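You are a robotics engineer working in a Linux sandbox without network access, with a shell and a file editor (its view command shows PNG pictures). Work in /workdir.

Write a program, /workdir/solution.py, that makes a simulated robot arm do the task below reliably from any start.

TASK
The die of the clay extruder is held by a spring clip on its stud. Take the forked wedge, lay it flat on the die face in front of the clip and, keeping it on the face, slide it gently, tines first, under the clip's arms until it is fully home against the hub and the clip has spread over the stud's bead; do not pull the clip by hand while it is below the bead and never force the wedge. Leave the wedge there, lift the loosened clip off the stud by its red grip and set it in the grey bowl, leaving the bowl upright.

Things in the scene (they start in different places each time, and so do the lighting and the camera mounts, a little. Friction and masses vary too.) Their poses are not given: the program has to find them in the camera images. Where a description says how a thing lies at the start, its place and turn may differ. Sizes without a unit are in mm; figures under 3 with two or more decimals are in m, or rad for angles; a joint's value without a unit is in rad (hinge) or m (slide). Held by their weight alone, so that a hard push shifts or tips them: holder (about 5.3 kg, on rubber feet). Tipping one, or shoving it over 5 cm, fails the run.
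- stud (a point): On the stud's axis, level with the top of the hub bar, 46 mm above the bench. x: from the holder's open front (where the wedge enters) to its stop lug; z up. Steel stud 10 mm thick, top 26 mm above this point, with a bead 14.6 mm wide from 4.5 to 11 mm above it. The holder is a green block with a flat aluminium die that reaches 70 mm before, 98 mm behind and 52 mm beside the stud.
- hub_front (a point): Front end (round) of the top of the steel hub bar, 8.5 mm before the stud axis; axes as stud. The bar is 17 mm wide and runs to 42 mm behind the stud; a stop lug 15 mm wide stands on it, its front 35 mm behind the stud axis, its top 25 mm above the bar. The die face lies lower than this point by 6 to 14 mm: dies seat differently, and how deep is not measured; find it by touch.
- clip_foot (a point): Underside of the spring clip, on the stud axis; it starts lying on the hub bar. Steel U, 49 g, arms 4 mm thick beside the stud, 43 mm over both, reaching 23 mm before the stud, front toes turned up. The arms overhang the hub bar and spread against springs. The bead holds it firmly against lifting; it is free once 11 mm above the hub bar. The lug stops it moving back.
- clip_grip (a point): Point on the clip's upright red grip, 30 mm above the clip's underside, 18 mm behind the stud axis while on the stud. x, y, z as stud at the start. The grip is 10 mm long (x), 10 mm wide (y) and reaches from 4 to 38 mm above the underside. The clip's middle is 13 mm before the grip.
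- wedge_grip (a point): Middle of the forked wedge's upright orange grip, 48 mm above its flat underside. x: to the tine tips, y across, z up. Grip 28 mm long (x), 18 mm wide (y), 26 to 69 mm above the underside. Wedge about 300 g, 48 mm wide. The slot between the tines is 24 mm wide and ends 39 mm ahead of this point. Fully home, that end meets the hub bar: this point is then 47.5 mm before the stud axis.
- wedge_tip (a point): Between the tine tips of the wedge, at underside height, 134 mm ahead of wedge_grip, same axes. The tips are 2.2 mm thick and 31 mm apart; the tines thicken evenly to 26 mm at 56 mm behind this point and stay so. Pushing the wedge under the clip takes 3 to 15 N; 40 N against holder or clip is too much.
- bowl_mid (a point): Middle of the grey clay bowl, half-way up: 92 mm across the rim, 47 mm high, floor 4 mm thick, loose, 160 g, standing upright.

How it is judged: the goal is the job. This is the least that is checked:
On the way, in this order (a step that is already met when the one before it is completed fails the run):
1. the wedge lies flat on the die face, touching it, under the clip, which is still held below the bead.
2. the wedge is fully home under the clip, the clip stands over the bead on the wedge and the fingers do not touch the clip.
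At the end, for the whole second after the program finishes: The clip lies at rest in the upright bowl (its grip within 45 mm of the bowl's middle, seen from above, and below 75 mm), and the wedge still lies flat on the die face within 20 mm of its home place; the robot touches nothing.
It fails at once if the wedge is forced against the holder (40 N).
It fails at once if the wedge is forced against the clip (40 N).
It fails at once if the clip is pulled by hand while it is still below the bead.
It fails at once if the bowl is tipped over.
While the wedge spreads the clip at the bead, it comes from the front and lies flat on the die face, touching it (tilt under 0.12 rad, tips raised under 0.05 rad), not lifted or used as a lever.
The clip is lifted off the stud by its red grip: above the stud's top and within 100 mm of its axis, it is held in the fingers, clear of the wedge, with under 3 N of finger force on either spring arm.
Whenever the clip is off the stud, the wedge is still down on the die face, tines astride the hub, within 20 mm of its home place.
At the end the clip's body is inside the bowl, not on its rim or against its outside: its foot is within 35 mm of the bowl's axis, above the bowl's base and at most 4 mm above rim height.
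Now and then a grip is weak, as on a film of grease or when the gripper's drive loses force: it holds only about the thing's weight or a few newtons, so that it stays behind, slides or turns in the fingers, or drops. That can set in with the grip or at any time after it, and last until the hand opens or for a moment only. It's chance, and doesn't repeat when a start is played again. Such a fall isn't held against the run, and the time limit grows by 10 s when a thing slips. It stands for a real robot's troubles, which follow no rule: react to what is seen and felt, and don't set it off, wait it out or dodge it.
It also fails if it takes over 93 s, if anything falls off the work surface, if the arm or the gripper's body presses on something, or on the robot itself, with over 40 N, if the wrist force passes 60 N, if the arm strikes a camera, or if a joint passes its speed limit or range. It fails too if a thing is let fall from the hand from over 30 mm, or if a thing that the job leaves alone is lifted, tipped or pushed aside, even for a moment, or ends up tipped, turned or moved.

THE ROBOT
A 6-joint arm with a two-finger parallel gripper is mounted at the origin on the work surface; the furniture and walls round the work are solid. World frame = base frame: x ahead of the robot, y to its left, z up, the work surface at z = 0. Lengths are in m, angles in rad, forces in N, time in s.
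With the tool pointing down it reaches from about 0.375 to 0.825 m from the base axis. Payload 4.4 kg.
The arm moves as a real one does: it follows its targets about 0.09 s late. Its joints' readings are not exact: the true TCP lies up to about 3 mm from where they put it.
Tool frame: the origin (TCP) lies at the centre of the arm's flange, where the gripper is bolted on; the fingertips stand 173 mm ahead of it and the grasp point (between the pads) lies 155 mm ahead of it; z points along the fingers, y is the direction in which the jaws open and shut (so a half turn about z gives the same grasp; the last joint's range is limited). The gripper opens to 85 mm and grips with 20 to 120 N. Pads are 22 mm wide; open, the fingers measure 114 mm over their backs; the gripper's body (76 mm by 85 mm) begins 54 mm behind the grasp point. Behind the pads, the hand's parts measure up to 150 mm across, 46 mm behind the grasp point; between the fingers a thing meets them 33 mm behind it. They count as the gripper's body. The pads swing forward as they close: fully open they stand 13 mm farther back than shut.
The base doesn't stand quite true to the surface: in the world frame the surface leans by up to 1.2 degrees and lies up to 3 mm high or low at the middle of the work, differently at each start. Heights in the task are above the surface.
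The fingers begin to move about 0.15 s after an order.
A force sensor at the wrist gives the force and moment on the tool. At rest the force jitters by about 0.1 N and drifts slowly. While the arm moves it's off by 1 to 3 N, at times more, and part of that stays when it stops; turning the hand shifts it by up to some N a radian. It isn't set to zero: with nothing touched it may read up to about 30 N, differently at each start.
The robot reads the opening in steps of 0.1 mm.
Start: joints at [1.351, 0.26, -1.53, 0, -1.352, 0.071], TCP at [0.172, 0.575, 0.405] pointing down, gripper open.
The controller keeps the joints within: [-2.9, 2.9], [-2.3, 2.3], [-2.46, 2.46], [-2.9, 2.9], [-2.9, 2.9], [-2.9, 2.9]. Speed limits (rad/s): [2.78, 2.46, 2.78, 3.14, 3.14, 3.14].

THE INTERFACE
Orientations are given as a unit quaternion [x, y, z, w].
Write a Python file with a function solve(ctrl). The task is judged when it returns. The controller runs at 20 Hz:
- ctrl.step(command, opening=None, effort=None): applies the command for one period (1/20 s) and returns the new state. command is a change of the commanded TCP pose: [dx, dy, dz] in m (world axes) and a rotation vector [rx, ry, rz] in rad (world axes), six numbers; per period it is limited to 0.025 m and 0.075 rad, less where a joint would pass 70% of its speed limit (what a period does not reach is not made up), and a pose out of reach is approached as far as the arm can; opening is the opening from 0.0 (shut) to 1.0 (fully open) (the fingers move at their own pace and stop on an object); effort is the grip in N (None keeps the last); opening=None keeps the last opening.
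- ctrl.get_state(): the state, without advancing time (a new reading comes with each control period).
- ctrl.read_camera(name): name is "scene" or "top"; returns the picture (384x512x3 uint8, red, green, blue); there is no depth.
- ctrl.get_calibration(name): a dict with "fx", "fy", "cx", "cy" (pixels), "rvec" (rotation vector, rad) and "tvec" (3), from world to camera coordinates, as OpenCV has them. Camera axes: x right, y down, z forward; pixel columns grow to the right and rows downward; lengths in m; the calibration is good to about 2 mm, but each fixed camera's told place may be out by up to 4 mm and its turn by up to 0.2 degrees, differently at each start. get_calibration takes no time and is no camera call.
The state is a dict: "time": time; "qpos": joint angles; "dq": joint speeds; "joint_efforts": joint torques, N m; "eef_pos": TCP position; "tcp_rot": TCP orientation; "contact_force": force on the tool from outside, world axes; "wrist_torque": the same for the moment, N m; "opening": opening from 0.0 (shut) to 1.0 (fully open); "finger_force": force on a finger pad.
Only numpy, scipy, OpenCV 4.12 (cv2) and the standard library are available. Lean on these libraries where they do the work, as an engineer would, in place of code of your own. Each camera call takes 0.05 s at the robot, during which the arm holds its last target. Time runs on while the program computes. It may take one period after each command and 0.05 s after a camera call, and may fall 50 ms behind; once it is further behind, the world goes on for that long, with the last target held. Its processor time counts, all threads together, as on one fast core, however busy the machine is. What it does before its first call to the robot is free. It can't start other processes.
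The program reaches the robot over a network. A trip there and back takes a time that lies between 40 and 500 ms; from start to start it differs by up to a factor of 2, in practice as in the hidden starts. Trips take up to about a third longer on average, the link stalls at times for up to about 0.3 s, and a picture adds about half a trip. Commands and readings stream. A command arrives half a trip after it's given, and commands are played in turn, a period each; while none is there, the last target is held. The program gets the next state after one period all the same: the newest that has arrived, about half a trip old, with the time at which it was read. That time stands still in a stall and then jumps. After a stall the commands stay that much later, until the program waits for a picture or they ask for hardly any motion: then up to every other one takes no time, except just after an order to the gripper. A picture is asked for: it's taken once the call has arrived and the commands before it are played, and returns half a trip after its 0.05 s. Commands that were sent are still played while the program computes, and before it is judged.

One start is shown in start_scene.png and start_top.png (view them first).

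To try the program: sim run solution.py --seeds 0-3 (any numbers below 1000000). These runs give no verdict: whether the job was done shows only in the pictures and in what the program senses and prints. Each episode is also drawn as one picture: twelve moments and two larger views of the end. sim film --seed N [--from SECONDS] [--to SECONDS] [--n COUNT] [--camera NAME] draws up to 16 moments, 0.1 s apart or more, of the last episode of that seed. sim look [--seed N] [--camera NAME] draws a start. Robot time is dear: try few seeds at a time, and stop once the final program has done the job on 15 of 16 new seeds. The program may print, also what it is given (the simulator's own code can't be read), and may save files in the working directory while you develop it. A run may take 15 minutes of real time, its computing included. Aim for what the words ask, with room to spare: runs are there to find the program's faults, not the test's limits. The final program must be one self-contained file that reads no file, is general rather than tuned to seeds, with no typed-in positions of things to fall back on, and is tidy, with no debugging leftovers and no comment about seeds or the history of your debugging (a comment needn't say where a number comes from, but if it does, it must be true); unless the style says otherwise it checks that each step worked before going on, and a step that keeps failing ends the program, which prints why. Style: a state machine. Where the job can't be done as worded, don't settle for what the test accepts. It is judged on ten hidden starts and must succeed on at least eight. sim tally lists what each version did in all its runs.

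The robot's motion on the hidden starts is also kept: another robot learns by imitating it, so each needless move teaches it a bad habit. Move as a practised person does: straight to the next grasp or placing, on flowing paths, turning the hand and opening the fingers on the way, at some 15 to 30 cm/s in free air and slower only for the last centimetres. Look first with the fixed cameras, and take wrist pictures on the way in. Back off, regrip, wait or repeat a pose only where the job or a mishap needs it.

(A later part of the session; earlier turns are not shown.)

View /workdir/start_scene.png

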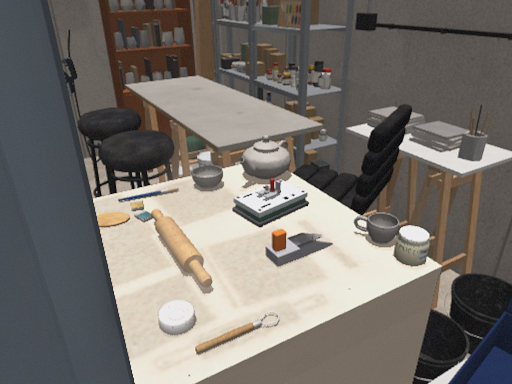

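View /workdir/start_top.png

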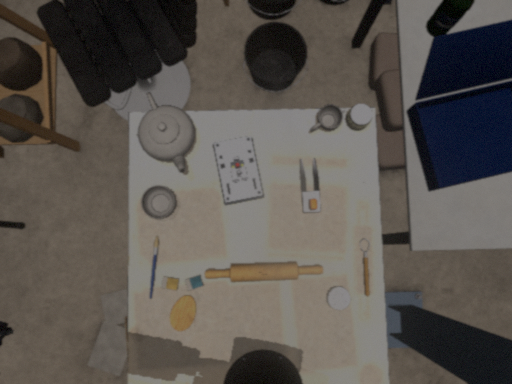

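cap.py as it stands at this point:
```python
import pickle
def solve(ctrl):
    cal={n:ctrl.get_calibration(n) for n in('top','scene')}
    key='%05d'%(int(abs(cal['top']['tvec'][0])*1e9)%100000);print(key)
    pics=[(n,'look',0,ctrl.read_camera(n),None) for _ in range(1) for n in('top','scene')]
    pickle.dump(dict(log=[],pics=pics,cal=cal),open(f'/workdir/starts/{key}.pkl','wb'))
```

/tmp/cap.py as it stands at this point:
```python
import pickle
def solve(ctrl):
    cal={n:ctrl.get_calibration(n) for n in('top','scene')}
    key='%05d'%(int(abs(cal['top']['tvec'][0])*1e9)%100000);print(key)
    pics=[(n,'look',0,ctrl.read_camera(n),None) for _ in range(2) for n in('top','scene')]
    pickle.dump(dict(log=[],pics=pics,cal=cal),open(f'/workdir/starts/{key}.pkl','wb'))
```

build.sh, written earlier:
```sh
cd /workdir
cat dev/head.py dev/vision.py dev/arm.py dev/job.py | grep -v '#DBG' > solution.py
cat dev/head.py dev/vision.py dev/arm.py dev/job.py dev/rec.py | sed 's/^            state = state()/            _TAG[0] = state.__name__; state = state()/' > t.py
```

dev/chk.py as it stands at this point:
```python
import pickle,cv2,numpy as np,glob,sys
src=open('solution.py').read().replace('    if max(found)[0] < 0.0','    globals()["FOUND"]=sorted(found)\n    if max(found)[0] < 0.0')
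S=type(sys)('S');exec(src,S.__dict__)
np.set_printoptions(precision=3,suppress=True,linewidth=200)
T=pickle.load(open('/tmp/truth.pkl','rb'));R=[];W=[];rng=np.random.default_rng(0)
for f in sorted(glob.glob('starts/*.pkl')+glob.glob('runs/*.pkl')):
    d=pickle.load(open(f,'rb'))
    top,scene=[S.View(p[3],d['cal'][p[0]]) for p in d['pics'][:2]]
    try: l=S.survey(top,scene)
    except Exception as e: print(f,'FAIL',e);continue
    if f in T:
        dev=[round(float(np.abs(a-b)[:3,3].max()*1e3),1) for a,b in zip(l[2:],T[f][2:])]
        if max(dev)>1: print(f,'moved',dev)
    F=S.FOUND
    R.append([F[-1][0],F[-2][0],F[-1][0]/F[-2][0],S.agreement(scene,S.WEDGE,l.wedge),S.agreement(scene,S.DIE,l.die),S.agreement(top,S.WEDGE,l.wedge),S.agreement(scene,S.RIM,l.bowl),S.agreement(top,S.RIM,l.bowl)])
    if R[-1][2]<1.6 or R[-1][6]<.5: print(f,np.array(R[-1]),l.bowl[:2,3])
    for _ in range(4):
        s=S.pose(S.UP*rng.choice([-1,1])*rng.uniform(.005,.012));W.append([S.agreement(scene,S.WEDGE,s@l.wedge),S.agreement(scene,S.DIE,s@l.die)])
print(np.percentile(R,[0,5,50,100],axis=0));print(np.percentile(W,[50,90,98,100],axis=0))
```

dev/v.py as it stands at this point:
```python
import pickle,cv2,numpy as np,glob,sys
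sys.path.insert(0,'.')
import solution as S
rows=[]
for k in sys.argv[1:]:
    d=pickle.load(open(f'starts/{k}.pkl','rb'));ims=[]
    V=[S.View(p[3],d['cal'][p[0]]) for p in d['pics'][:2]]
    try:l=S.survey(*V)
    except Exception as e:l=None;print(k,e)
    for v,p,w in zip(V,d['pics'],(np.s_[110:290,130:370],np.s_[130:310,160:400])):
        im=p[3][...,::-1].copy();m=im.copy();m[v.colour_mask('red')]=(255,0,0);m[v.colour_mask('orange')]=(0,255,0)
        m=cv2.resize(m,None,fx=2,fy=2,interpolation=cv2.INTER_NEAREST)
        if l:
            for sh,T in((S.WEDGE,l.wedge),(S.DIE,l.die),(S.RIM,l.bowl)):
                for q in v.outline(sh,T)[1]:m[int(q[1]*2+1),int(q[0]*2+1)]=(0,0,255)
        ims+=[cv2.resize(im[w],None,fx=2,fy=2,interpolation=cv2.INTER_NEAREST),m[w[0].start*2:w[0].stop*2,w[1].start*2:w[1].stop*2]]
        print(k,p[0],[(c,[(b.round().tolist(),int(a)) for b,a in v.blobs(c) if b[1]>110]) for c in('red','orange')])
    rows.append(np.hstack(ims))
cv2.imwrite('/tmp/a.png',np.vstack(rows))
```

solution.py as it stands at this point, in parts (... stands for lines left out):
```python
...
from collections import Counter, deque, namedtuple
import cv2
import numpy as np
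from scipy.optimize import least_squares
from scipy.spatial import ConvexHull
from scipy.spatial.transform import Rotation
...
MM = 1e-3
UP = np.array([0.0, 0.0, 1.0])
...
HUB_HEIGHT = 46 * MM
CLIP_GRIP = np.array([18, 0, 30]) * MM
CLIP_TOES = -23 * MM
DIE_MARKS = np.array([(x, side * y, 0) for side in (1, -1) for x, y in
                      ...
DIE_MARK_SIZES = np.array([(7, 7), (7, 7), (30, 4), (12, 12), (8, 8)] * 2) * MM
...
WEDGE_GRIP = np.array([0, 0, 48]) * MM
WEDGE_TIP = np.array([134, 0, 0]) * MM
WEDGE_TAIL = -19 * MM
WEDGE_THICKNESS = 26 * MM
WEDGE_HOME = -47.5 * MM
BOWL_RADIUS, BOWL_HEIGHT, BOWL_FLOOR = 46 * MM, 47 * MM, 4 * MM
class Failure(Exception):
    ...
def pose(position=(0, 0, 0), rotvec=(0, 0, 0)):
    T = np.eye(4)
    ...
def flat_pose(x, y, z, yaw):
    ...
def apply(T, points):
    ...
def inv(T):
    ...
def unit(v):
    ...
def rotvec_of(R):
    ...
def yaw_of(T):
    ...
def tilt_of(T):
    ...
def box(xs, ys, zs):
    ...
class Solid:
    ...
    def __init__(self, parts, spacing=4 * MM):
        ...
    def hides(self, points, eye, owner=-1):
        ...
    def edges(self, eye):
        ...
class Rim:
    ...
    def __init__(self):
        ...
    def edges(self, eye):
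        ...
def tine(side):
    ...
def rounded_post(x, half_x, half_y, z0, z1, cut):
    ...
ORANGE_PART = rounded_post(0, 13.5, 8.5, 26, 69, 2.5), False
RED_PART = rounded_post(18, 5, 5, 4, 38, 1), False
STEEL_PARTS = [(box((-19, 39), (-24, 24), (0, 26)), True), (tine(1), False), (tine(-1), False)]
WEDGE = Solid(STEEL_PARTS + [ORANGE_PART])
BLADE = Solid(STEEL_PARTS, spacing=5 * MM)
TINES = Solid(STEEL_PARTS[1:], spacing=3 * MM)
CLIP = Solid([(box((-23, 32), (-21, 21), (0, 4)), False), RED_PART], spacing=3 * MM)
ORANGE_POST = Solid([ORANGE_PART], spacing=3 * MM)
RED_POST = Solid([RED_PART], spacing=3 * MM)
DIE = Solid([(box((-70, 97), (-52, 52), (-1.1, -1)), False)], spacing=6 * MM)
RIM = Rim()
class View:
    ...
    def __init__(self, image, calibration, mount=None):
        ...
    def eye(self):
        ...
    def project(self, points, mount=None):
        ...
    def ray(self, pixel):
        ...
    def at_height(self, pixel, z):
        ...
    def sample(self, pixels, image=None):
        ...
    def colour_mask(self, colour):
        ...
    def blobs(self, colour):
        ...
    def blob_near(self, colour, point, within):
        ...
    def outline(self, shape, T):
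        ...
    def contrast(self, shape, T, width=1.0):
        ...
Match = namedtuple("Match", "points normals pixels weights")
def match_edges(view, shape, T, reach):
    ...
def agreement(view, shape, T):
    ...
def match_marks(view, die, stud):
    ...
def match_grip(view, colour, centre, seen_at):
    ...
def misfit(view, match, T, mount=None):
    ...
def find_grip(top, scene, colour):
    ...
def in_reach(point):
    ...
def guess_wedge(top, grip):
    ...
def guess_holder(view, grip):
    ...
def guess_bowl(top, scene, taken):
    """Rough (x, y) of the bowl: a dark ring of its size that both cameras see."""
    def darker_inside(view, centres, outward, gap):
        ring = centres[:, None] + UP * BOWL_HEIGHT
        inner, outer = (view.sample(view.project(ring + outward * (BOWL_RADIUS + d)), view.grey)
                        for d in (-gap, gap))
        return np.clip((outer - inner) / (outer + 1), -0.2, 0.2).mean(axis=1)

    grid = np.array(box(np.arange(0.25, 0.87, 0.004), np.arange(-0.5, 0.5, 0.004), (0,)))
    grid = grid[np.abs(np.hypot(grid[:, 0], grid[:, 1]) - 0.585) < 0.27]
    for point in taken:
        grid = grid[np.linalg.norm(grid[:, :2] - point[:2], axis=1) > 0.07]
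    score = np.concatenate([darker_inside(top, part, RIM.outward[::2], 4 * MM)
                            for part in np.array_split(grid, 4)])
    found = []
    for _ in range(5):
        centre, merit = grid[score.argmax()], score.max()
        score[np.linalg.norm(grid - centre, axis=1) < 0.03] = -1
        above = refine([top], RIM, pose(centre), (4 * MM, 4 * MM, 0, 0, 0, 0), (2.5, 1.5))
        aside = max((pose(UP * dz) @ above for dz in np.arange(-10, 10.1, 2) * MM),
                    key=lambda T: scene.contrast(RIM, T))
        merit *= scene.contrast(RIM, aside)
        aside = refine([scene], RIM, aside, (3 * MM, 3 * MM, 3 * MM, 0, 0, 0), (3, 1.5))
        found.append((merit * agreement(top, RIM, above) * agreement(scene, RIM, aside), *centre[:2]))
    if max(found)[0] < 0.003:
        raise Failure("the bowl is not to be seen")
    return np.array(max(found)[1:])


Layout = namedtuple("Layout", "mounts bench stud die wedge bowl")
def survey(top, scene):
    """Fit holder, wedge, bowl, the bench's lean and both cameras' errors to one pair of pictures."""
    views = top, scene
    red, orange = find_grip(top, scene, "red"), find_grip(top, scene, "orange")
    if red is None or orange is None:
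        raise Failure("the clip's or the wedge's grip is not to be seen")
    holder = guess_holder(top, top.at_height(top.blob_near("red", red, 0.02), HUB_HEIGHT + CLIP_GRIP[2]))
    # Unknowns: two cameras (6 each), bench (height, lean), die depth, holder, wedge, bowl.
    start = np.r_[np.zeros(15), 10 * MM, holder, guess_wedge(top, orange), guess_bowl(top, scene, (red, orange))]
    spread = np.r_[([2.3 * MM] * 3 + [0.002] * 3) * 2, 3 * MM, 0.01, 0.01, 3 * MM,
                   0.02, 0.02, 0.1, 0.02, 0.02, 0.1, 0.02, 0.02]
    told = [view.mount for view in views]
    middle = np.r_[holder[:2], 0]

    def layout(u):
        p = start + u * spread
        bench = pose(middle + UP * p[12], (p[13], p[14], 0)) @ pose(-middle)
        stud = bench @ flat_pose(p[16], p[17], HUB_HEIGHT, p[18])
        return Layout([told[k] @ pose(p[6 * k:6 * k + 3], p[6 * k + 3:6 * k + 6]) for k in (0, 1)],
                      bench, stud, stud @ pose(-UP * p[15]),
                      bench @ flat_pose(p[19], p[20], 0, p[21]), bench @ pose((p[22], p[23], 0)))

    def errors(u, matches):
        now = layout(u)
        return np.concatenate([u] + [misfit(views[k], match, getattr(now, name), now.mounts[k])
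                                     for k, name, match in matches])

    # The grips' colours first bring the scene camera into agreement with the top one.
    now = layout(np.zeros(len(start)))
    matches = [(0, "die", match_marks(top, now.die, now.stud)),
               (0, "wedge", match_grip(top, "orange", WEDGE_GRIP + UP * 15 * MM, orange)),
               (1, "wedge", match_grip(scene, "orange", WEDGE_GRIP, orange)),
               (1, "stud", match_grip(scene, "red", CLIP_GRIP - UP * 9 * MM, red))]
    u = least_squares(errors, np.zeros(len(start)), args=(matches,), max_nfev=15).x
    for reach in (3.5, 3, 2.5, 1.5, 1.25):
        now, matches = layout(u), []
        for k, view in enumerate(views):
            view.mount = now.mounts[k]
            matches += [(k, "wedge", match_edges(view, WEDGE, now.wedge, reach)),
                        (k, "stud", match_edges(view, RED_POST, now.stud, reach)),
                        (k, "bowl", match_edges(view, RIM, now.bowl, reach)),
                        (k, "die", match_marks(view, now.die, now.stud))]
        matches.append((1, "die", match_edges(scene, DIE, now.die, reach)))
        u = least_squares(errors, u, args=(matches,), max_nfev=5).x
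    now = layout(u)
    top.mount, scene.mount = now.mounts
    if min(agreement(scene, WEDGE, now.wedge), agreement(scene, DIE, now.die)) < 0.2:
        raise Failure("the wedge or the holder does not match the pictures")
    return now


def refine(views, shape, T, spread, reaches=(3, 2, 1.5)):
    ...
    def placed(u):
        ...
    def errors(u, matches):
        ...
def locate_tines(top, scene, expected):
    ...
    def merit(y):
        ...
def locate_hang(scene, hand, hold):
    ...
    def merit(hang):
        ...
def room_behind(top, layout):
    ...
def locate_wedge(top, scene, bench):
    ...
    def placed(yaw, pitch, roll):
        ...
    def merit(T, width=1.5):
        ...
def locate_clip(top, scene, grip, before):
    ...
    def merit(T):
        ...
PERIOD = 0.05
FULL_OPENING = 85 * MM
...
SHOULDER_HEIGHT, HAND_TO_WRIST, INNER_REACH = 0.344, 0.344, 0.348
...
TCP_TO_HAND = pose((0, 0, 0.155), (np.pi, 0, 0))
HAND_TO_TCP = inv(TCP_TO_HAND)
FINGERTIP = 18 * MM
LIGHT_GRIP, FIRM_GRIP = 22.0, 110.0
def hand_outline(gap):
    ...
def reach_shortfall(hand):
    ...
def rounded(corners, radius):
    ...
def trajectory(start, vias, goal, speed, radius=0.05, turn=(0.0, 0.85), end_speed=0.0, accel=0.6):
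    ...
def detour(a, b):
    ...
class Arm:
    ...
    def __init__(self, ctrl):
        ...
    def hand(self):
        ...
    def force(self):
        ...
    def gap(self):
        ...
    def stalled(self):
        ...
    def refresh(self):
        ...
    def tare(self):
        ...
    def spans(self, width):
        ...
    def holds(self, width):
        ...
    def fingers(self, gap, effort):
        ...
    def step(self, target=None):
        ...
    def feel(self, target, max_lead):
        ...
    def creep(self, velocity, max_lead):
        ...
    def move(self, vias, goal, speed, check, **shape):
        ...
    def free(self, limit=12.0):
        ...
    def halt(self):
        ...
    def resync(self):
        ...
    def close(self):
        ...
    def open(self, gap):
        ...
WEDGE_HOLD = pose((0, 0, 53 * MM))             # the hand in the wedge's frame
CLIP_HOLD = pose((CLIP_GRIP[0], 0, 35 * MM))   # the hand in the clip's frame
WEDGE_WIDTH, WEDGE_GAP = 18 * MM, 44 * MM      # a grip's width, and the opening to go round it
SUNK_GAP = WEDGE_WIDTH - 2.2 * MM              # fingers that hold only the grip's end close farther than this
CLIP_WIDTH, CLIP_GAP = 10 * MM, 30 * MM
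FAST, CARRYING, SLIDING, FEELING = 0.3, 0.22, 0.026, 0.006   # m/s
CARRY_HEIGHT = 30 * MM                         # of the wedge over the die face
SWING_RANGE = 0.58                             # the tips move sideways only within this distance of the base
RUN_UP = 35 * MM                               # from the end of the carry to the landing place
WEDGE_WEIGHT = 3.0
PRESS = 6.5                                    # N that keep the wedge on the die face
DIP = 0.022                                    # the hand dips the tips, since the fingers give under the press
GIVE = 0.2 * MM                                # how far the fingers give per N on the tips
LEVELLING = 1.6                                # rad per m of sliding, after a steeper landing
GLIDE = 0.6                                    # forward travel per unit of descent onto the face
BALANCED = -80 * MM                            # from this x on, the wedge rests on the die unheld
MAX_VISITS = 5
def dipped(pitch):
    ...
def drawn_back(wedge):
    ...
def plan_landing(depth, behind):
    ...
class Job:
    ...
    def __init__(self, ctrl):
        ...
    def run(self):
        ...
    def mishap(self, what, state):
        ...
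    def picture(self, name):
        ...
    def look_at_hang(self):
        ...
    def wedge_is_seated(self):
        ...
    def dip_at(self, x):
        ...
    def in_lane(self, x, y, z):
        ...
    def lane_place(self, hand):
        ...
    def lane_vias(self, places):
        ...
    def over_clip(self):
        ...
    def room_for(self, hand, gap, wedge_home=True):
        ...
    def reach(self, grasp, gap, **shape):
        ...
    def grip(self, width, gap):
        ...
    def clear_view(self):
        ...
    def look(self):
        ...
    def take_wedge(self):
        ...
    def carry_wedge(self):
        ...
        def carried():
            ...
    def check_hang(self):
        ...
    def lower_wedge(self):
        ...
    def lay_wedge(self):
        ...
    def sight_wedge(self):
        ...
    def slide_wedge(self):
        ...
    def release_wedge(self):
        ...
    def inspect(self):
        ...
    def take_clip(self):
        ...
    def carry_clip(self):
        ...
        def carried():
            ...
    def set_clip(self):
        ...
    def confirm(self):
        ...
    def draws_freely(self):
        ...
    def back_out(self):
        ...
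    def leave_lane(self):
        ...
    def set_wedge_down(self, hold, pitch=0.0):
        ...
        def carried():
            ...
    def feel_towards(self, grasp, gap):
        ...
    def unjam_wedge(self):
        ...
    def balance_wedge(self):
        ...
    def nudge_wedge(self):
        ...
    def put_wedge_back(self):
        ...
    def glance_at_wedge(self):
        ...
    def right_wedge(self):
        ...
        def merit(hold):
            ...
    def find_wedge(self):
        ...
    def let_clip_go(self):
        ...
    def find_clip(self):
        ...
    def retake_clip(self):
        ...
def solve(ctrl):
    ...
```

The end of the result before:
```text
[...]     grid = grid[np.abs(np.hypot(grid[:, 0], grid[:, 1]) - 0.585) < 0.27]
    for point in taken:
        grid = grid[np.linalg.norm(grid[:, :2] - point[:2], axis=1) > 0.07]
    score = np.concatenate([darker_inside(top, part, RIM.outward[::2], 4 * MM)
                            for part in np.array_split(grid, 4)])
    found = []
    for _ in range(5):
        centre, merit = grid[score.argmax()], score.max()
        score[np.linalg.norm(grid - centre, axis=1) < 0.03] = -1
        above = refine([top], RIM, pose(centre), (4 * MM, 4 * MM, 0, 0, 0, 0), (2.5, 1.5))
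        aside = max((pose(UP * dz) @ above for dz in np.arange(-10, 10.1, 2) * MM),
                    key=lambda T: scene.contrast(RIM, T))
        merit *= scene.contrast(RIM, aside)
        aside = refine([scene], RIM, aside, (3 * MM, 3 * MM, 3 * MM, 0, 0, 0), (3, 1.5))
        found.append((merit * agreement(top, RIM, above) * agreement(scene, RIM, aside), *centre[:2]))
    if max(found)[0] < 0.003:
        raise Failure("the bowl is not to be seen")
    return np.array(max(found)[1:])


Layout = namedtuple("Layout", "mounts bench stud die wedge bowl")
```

```bash
cd /workdir && sed -i 's/now.die)) < 0.2:/now.die)) < 0.3:/' dev/vision.py && sh dev/build.sh && mkdir -p old && mv starts/* old/ && sim run cap.py --seeds 440-479 > /tmp/cap.txt; cat > dev/new.py <<'E'
import pickle,cv2,numpy as np,re
src=open('solution.py').read().replace('    if max(found)[0] < 0.0','    globals()["FOUND"]=sorted(found)\n    if max(found)[0] < 0.0')
S=type(sys:=__import__('sys'))('S');exec(src,S.__dict__)
np.set_printoptions(precision=2,suppress=True,linewidth=200);tiles=[]
for seed,k in re.findall(r'seed (\d+): ran.*?printed:\s+(\d{5})',open('/tmp/cap.txt').read(),re.S):
    d=pickle.load(open(f'starts/{k}.pkl','rb'))
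    top,scene=[S.View(p[3],d['cal'][p[0]]) for p in d['pics'][:2]]
    try: l=S.survey(top,scene)
    except Exception as e: print(seed,k,'FAIL',e);continue
    F=S.FOUND;ar=[]
    for v in(top,scene):
        for c,p in(('red',S.apply(l.stud,S.CLIP_GRIP)),('orange',S.apply(l.wedge,S.WEDGE_GRIP))):
            q=v.project(p);ar+=[int(max([a for b,a in v.blobs(c) if np.linalg.norm(b-q)<9],default=0))]
    dep=(S.inv(l.die)@l.stud)[2,3];be=S.room_behind(top,l)
    print(seed,k,ar,'%.3f %5.1f'%(F[-1][0],F[-1][0]/F[-2][0]),np.array([S.agreement(scene,S.WEDGE,l.wedge),S.agreement(scene,S.DIE,l.die),S.agreement(scene,S.RIM,l.bowl)]),'tips',(S.apply(l.wedge,S.WEDGE_TIP)[:2]*1e3).round(),'%.2f'%S.yaw_of(l.wedge),'stud',(l.stud[:2,3]*1e3).round(),'%.2f'%S.yaw_of(l.stud),'bowl',(l.bowl[:2,3]*1e3).round(),'depth %.1f behind %.0f dip %.3f'%(dep*1e3,be*1e3,S.plan_landing(dep,be)[1]))
E
python3 dev/new.py
```

```text
440 88938 [24, 80, 49, 147] 0.067   7.2 [0.81 0.8  0.56] tips [532. 318.] 0.69 stud [538.  34.] 0.19 bowl [ 495. -197.] depth 6.2 behind -201 dip 0.022
441 66308 [24, 86, 65, 178] 0.025  14.7 [0.66 0.6  0.62] tips [501. 318.] 0.37 stud [554.  86.] 0.25 bowl [ 422. -177.] depth 8.8 behind -219 dip 0.022
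442 96382 [23, 86, 52, 149] 0.035  47.1 [0.76 0.68 0.71] tips [546. 314.] -0.06 stud [521.  75.] -0.13 bowl [ 485. -217.] depth 9.9 behind -188 dip 0.022
443 63207 [24, 69, 66, 193] 0.083  76.4 [0.72 0.82 0.73] tips [554.  90.] -0.29 stud [631. -74.] 0.19 bowl [ 601. -262.] depth 6.8 behind -240 dip 0.022
444 46736 [21, 75, 60, 145] 0.038  32.6 [0.72 0.7  0.66] tips [586. 307.] 0.17 stud [619. -69.] 0.20 bowl [ 435. -219.] depth 7.0 behind -240 dip 0.022
445 72671 [22, 62, 57, 291] 0.047  12.1 [0.73 0.77 0.55] tips [ 528. -177.] -0.50 stud [492.  44.] -0.01 bowl [408. 293.] depth 9.3 behind -158 dip 0.094
446 10966 [25, 77, 45, 305] 0.108   7.4 [0.81 0.68 0.86] tips [ 594. -153.] 0.19 stud [587.  39.] -0.25 bowl [455. 193.] depth 13.5 behind -240 dip 0.022
447 90361 [32, 89, 61, 406] 0.029  26.2 [0.71 0.63 0.65] tips [ 532. -234.] 0.09 stud [614.  25.] 0.12 bowl [444. 197.] depth 9.9 behind -240 dip 0.022
448 44416 [25, 77, 56, 301] 0.075  52.0 [0.7  0.73 0.75] tips [ 598. -187.] 0.48 stud [569. -25.] -0.05 bowl [470. 128.] depth 6.8 behind -234 dip 0.022
449 42098 [19, 53, 48, 243] 0.052  31.5 [0.72 0.74 0.72] tips [ 624. -130.] 0.40 stud [642. -17.] -0.28 bowl [456. 149.] depth 10.5 behind -240 dip 0.022
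450 11932 [21, 80, 71, 168] 0.041  96.9 [0.75 0.76 0.68] tips [558. 182.] -0.24 stud [ 566. -129.] -0.22 bowl [ 422. -202.] depth 6.8 behind -231 dip 0.022
451 94213 [23, 86, 69, 189] 0.055  62.3 [0.73 0.73 0.65] tips [456. 310.] -0.12 stud [ 563. -123.] 0.16 bowl [ 506. -261.] depth 8.3 behind -235 dip 0.022
452 60575 [19, 67, 58, 331] 0.030  19.3 [0.72 0.69 0.79] tips [ 560. -281.] -0.41 stud [596.  56.] 0.03 bowl [511. 189.] depth 12.0 behind -240 dip 0.022
453 86554 [18, 60, 57, 340] 0.068  76.4 [0.72 0.69 0.73] tips [ 547. -221.] -0.29 stud [581.  42.] 0.21 bowl [442. 127.] depth 5.9 behind -240 dip 0.022
454 18437 [22, 79, 56, 180] 0.030  29.6 [0.7  0.67 0.63] tips [488. 328.] 0.37 stud [545. -20.] -0.21 bowl [ 488. -164.] depth 6.2 behind -206 dip 0.022
455 82107 [28, 89, 55, 188] 0.017   5.9 [0.68 0.77 0.66] tips [525. 291.] 0.39 stud [506.  89.] 0.30 bowl [ 453. -266.] depth 9.4 behind -168 dip 0.064
456 93417 [25, 59, 57, 318] 0.017   2.8 [0.78 0.78 0.59] tips [ 616. -156.] 0.10 stud [610. -33.] 0.15 bowl [556.  93.] depth 11.8 behind -240 dip 0.022
457 76032 [35, 77, 65, 281] 0.024  19.2 [0.63 0.52 0.56] tips [650. -92.] 0.07 stud [622.  37.] 0.07 bowl [454. 115.] depth 6.5 behind -240 dip 0.022
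458 82866 [25, 69, 54, 369] 0.046   3.5 [0.75 0.64 0.64] tips [ 536. -253.] -0.24 stud [532.  98.] -0.24 bowl [373. 253.] depth 13.3 behind -212 dip 0.022
459 93306 [29, 99, 54, 347] 0.042  10.4 [0.72 0.73 0.69] tips [ 629. -262.] 0.32 stud [590.  54.] -0.13 bowl [435. 139.] depth 7.7 behind -240 dip 0.022
460 81017 [28, 82, 56, 171] 0.020  27.7 [0.73 0.72 0.74] tips [507. 263.] -0.02 stud [524.  84.] 0.01 bowl [ 416. -129.] depth 9.4 behind -191 dip 0.022
461 23516 [27, 88, 57, 168] 0.016  12.8 [0.57 0.32 0.5 ] tips [559. 272.] 0.17 stud [552.  89.] -0.02 bowl [ 442. -271.] depth 11.9 behind -215 dip 0.022
462 36160 [26, 79, 69, 405] 0.048  28.2 [0.69 0.76 0.68] tips [ 549. -276.] -0.02 stud [576. -55.] 0.29 bowl [536. 124.] depth 5.9 behind -240 dip 0.022
463 40397 [22, 70, 56, 354] 0.073  12.1 [0.76 0.69 0.71] tips [ 525. -302.] -0.63 stud [620.  -5.] 0.27 bowl [478. 250.] depth 10.9 behind -240 dip 0.022
464 90944 [24, 72, 49, 151] 0.037   4.3 [0.67 0.79 0.47] tips [642. 134.] -0.32 stud [644. -12.] -0.20 bowl [ 531. -134.] depth 6.6 behind -240 dip 0.022
465 15585 [26, 66, 59, 170] 0.022  23.3 [0.77 0.84 0.7 ] tips [559. 252.] 0.04 stud [629.  71.] -0.05 bowl [ 589. -240.] depth 6.0 behind -240 dip 0.022
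466 69556 [24, 69, 53, 314] 0.094  73.6 [0.81 0.73 0.8 ] tips [ 547. -175.] -0.06 stud [545.  39.] 0.19 bowl [435. 197.] depth 7.7 behind -206 dip 0.022
467 00776 [28, 72, 58, 391] 0.052  33.3 [0.76 0.69 0.75] tips [ 543. -287.] -0.15 stud [598.  78.] -0.06 bowl [409. 148.] depth 12.0 behind -240 dip 0.022
468 98347 [23, 72, 41, 250] 0.038   5.7 [0.62 0.7  0.75] tips [ 563. -193.] -0.51 stud [521.  14.] -0.26 bowl [447. 213.] depth 9.6 behind -188 dip 0.022
469 17415 [27, 70, 46, 198] 0.057   5.6 [0.77 0.67 0.73] tips [ 659. -148.] 0.55 stud [630.  46.] -0.17 bowl [451. 101.] depth 10.2 behind -240 dip 0.022
470 49471 [27, 92, 59, 163] 0.047  43.9 [0.71 0.72 0.7 ] tips [501. 292.] -0.21 stud [583.  39.] -0.13 bowl [ 466. -193.] depth 4.7 behind -240 dip 0.022
471 91280 [21, 66, 62, 311] 0.075  55.8 [0.83 0.74 0.72] tips [ 595. -155.] 0.22 stud [583. -39.] 0.26 bowl [420. 125.] depth 11.0 behind -240 dip 0.022
472 75785 [27, 75, 54, 309] 0.086  63.9 [0.78 0.65 0.78] tips [ 582. -307.] -0.74 stud [576. -42.] -0.27 bowl [406. 188.] depth 10.6 behind -240 dip 0.022
473 26477 [23, 75, 63, 185] 0.057  65.5 [0.79 0.81 0.61] tips [550. 193.] 0.29 stud [ 523. -102.] -0.14 bowl [ 452. -245.] depth 5.2 behind -187 dip 0.022
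474 59441 [19, 60, 61, 326] 0.071   5.8 [0.78 0.78 0.64] tips [ 558. -182.] 0.52 stud [527. -72.] -0.07 bowl [458. 246.] depth 6.8 behind -186 dip 0.022
475 42183 [24, 64, 64, 177] 0.041  23.9 [0.76 0.79 0.55] tips [511. 203.] 0.01 stud [477.   7.] 0.25 bowl [ 445. -225.] depth 6.3 behind -150 dip 0.081
476 81462 [19, 69, 57, 294] 0.033  39.9 [0.71 0.74 0.63] tips [ 544. -110.] 0.20 stud [496.  33.] -0.20 bowl [442. 271.] depth 10.2 behind -160 dip 0.098
477 94916 [24, 55, 41, 171] 0.029  32.3 [0.8  0.72 0.58] tips [625. 151.] 0.17 stud [588.  -0.] 0.04 bowl [ 428. -180.] depth 11.6 behind -240 dip 0.022
478 87222 [25, 74, 53, 307] 0.030  13.4 [0.68 0.71 0.6 ] tips [ 570. -207.] -0.22 stud [601. -27.] -0.17 bowl [477. 274.] depth 11.3 behind -240 dip 0.022
479 42762 FAIL the clip's or the wedge's grip is not to be seen
```

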